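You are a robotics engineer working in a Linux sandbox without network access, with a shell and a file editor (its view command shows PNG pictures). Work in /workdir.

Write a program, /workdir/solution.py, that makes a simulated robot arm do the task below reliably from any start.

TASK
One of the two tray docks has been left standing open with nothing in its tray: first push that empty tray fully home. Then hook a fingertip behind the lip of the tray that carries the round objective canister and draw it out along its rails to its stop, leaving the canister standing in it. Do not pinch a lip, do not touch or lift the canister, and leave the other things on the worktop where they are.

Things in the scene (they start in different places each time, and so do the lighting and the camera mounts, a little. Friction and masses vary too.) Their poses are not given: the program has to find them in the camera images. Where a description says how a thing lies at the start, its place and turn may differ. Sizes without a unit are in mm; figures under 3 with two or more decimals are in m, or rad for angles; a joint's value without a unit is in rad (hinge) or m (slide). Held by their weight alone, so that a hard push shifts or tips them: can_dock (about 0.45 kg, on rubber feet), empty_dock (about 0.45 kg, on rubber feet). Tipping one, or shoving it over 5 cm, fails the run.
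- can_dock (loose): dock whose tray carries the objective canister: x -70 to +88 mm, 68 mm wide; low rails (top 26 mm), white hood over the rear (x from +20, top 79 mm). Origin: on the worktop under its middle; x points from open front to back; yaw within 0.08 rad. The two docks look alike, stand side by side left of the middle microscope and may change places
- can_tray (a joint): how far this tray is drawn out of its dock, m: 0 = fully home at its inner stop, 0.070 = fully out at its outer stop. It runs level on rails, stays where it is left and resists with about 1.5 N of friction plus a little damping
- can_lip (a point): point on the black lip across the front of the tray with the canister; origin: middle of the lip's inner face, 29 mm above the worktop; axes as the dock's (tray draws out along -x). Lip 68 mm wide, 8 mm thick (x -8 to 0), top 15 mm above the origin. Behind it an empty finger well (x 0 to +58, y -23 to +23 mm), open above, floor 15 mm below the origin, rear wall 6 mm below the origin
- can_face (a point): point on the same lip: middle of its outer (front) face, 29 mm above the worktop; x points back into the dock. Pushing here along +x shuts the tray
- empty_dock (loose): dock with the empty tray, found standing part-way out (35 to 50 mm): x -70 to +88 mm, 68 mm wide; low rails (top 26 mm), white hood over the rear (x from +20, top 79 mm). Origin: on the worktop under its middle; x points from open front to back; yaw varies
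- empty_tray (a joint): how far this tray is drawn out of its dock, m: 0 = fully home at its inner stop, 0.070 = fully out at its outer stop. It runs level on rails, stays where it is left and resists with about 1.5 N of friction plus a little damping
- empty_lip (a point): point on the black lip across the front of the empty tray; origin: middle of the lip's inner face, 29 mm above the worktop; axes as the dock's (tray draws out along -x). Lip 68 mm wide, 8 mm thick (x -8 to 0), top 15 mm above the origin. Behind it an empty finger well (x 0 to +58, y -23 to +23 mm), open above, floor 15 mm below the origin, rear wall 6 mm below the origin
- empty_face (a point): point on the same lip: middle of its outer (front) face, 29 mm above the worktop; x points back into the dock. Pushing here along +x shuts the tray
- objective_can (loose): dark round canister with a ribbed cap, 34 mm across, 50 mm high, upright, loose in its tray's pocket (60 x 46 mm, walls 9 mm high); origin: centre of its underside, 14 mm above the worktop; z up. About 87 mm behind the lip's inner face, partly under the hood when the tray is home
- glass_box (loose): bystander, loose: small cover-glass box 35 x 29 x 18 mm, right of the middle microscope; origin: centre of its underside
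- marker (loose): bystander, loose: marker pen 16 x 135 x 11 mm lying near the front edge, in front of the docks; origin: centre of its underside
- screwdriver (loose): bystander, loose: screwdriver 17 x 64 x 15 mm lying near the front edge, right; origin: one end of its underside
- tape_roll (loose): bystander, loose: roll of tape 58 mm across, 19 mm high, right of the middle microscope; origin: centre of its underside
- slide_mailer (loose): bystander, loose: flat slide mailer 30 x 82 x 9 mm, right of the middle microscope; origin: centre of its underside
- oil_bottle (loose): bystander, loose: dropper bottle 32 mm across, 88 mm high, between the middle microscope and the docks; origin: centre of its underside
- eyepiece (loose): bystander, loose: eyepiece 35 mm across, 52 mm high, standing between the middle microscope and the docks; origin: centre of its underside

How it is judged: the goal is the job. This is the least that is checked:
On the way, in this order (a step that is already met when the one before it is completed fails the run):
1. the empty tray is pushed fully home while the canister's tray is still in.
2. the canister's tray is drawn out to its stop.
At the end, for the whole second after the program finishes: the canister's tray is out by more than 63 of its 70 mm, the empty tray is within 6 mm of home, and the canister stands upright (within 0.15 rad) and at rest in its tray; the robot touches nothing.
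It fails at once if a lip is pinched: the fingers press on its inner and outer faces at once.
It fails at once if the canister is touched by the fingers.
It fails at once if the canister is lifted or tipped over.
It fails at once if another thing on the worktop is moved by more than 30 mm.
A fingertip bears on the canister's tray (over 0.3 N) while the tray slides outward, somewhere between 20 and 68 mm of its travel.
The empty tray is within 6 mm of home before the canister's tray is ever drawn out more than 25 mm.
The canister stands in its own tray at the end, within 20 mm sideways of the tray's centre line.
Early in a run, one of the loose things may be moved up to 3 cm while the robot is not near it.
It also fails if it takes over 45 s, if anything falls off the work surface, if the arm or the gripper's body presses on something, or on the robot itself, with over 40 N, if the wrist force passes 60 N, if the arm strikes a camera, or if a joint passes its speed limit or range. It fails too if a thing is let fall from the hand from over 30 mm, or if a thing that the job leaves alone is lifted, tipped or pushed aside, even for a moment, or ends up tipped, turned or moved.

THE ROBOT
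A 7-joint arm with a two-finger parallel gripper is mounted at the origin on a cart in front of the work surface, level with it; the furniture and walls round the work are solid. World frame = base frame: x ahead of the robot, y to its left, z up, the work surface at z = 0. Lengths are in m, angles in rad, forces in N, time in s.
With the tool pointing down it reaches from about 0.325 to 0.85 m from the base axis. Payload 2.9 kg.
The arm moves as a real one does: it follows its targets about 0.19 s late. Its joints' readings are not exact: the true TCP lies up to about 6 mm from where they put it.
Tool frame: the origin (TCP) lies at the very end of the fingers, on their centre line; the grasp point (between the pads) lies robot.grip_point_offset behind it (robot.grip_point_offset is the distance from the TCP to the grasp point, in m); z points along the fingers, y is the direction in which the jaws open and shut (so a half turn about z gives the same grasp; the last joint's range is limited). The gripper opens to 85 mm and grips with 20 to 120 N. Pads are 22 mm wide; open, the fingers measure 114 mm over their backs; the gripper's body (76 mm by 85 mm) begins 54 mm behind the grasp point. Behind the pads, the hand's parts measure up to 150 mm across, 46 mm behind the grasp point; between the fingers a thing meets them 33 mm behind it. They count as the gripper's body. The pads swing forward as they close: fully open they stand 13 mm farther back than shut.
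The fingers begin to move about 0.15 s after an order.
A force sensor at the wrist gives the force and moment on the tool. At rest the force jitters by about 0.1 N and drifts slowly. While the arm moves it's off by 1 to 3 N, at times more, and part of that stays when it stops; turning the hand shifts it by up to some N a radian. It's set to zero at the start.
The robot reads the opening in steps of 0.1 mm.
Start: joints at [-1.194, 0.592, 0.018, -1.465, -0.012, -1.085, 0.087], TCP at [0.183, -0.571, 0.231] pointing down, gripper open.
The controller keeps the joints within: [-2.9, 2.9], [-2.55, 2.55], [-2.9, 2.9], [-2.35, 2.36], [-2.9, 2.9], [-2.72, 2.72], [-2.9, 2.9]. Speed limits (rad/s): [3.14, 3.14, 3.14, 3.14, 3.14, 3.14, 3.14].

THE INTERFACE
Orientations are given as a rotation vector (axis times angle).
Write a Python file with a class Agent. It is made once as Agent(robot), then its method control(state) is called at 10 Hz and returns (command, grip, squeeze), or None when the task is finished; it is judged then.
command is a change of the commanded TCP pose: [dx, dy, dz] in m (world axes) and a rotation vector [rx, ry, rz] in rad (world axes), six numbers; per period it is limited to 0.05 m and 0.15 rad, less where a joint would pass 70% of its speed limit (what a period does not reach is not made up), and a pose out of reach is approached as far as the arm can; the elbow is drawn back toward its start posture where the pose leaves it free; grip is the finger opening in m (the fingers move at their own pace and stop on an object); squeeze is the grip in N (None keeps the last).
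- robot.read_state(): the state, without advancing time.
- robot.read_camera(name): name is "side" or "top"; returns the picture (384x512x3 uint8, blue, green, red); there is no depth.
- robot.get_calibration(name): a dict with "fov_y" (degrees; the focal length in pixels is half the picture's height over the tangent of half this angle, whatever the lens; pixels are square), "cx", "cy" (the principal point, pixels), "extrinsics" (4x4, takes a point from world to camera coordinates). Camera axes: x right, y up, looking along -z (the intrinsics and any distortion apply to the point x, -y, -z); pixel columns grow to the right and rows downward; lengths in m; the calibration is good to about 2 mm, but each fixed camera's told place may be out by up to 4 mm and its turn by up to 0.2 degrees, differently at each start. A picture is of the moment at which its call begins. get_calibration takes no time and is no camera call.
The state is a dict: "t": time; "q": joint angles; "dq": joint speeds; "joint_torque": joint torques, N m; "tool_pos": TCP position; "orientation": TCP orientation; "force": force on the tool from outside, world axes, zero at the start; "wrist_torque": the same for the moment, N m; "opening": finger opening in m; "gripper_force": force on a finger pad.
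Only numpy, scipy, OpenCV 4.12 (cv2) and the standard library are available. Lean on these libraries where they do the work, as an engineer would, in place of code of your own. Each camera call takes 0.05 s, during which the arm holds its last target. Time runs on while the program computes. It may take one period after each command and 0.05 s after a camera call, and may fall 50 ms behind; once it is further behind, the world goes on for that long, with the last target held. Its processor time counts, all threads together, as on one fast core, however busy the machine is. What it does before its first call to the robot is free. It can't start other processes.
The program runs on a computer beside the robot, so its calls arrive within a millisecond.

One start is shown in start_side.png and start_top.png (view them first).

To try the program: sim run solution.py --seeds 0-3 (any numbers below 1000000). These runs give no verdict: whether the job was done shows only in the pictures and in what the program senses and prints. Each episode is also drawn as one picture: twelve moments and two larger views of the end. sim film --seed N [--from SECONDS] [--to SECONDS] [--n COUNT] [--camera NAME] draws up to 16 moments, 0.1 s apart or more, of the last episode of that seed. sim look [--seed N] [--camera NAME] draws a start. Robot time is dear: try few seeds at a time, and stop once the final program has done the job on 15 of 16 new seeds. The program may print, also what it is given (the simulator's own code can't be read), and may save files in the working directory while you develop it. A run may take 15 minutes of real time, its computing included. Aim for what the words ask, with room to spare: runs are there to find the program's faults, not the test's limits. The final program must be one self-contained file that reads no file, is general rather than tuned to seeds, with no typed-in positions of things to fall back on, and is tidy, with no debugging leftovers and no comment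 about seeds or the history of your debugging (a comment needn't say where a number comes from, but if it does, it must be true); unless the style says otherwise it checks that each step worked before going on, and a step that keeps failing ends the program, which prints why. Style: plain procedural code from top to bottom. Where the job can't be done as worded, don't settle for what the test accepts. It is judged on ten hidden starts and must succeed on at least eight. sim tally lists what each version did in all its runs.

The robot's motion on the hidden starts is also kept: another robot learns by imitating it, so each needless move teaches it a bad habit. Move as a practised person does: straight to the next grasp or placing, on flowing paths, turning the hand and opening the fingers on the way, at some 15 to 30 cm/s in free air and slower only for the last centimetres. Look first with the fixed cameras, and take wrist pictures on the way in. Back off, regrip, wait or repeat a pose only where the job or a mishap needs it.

View /workdir/start_side.png

View /workdir/start_top.png

```bash
cd /workdir; ls -la; sim --help; sim run --help; sim look --help; sim film --help; nproc
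```

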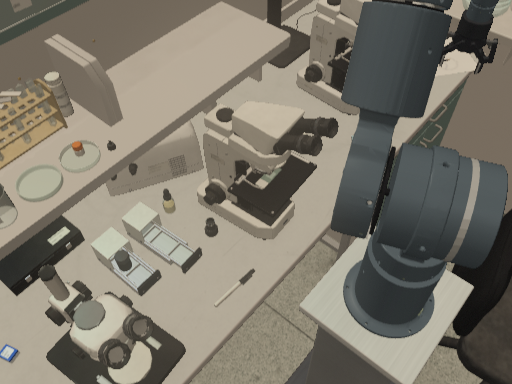

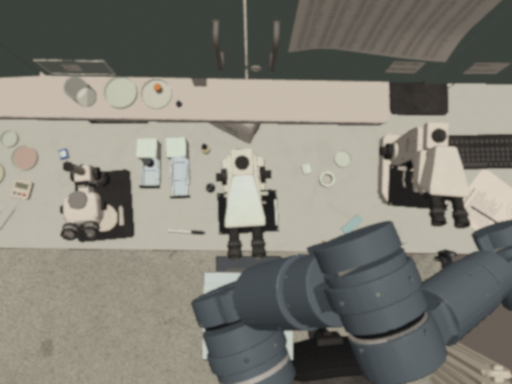

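```text
total 464
drwxr-xr-x  3 agent agent   4096 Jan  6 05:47 .
drwxr-xr-x 23 root  root    4096 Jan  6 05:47 ..
drwxr-xr-x  2 agent agent   4096 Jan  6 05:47 pics
-rw-r--r--  1 agent agent 248815 Jan  1  1970 start_side.png
-rw-r--r--  1 agent agent 208942 Jan  1  1970 start_top.png
usage: sim [-h] {run,look,film,tally} ...

positional arguments:
  {run,look,film,tally}

options:
  -h, --help            show this help message and exit
usage: sim run [-h] [--seeds SEEDS] [--film] program

positional arguments:
  program

options:
  -h, --help     show this help message and exit
  --seeds SEEDS
  --film
usage: sim look [-h] [--seed SEED] [--camera CAMERA]

options:
  -h, --help       show this help message and exit
  --seed SEED
  --camera CAMERA
usage: sim film [-h] [--seed SEED] [--from START] [--to STOP] [--n N]
                [--camera CAMERA]

options:
  -h, --help       show this help message and exit
  --seed SEED
  --from START
  --to STOP
  --n N
  --camera CAMERA
4
```

```bash
cd /workdir; mkdir -p data; cat > probe.py <<'E'
import numpy as np, cv2, pickle, time, glob
class Agent:
    def __init__(s, robot):
        s.r=robot
        print([a for a in dir(robot) if not a.startswith('_')], robot.grip_point_offset)
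    def control(s, st):
        d={'st':st}
        for n in ('side','top'):
            d[n]=[s.r.read_camera(n) for _ in range(2)]; d[n+'_cal']=s.r.get_calibration(n)
        k=len(glob.glob('/workdir/data/*.pkl'))
        pickle.dump(d,open(f'/workdir/data/s{k}.pkl','wb'))
        print(k,st,d['side_cal'],d['top_cal'])
        return None
E
sim run probe.py --seeds 0-0; ls data pics; sim tally; which python python3; python3 -c "import cv2,scipy,numpy;print(cv2.__version__,scipy.__version__)"; pip list 2>/dev/null
```

```text
seed 0: ran (1.5 s)
  peaks (forces smoothed over 0.04 s; joint_speed as a share of its limit): {'wrist_N': 0.14, 'joint_speed': 0.0}
  printed:
    ['IKError', 'get_calibration', 'grip_point_offset', 'read_camera', 'read_state'] 0.0187
    0 {'t': 0.0, 'q': array([-1.19439291,  0.5920287 ,  0.01994613, -1.46511436, -0.01049695,
           -1.08491092,  0.08720674]), 'dq': array([-0.0052939 , -0.00073152, -0.00403567,  0.00117807, -0.00063872,
            0.0009432 ,  0.00017255]), 'joint_torque': array([-8.26651599e-03, -1.26378100e+02, -7.09598888e+00,  3.99049537e+01,
           -1.79314764e+00, -8.01679105e-02,  8.75594967e-03]), 'tool_pos': array([ 0.18413188, -0.57101344,  0.23090701]), 'orientation': array([-2.53692960e+00,  1.85001263e+00, -1.04685324e-03]), 'force': array([0., 0., 0.]), 'wrist_torque': array([-0.00257486, -0.00166552, -0.003873  ]), 'gripper_force': 0.0, 'opening': 0.08542799999999999} {'fov_y': 43.22005592301969, 'cx': 252.51663811882057, 'cy': 189.9189904728055, 'extrinsics': array([[-0.77378515, -0.63335611, -0.01079751,  0.30485699],
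           [ 0.47751271, -0.59441846,  0.64703038, -0.25504174],
           [-0.41621888,  0.49550655,  0.76238777, -1.17346812],
           [ 0.        ,  0.        ,  0.        ,  1.        ]])} {'fov_y': 53.61123824933473, 'cx': 256.14705484470073, 'cy': 196.33175154783945, 'extrinsics': array([[ 0.00409245, -0.99998984,  0.00188918, -0.00633316],
           [ 0.99558475,  0.00425158,  0.09377066, -0.44307083],
           [-0.09377774,  0.00149709,  0.99559203, -1.32383491],
           [ 0.        ,  0.        ,  0.        ,  1.        ]])}
1 run
data:
s0.pkl

pics:
version 1, probe.py: 1 runs, on seeds 0; peak wrist force 0 N, highest fall 0 mm, largest shift of a thing to be left alone 0 mm
The program as it stands hasn't run.
/bin/python
/bin/python3
4.12.0 1.16.1
```

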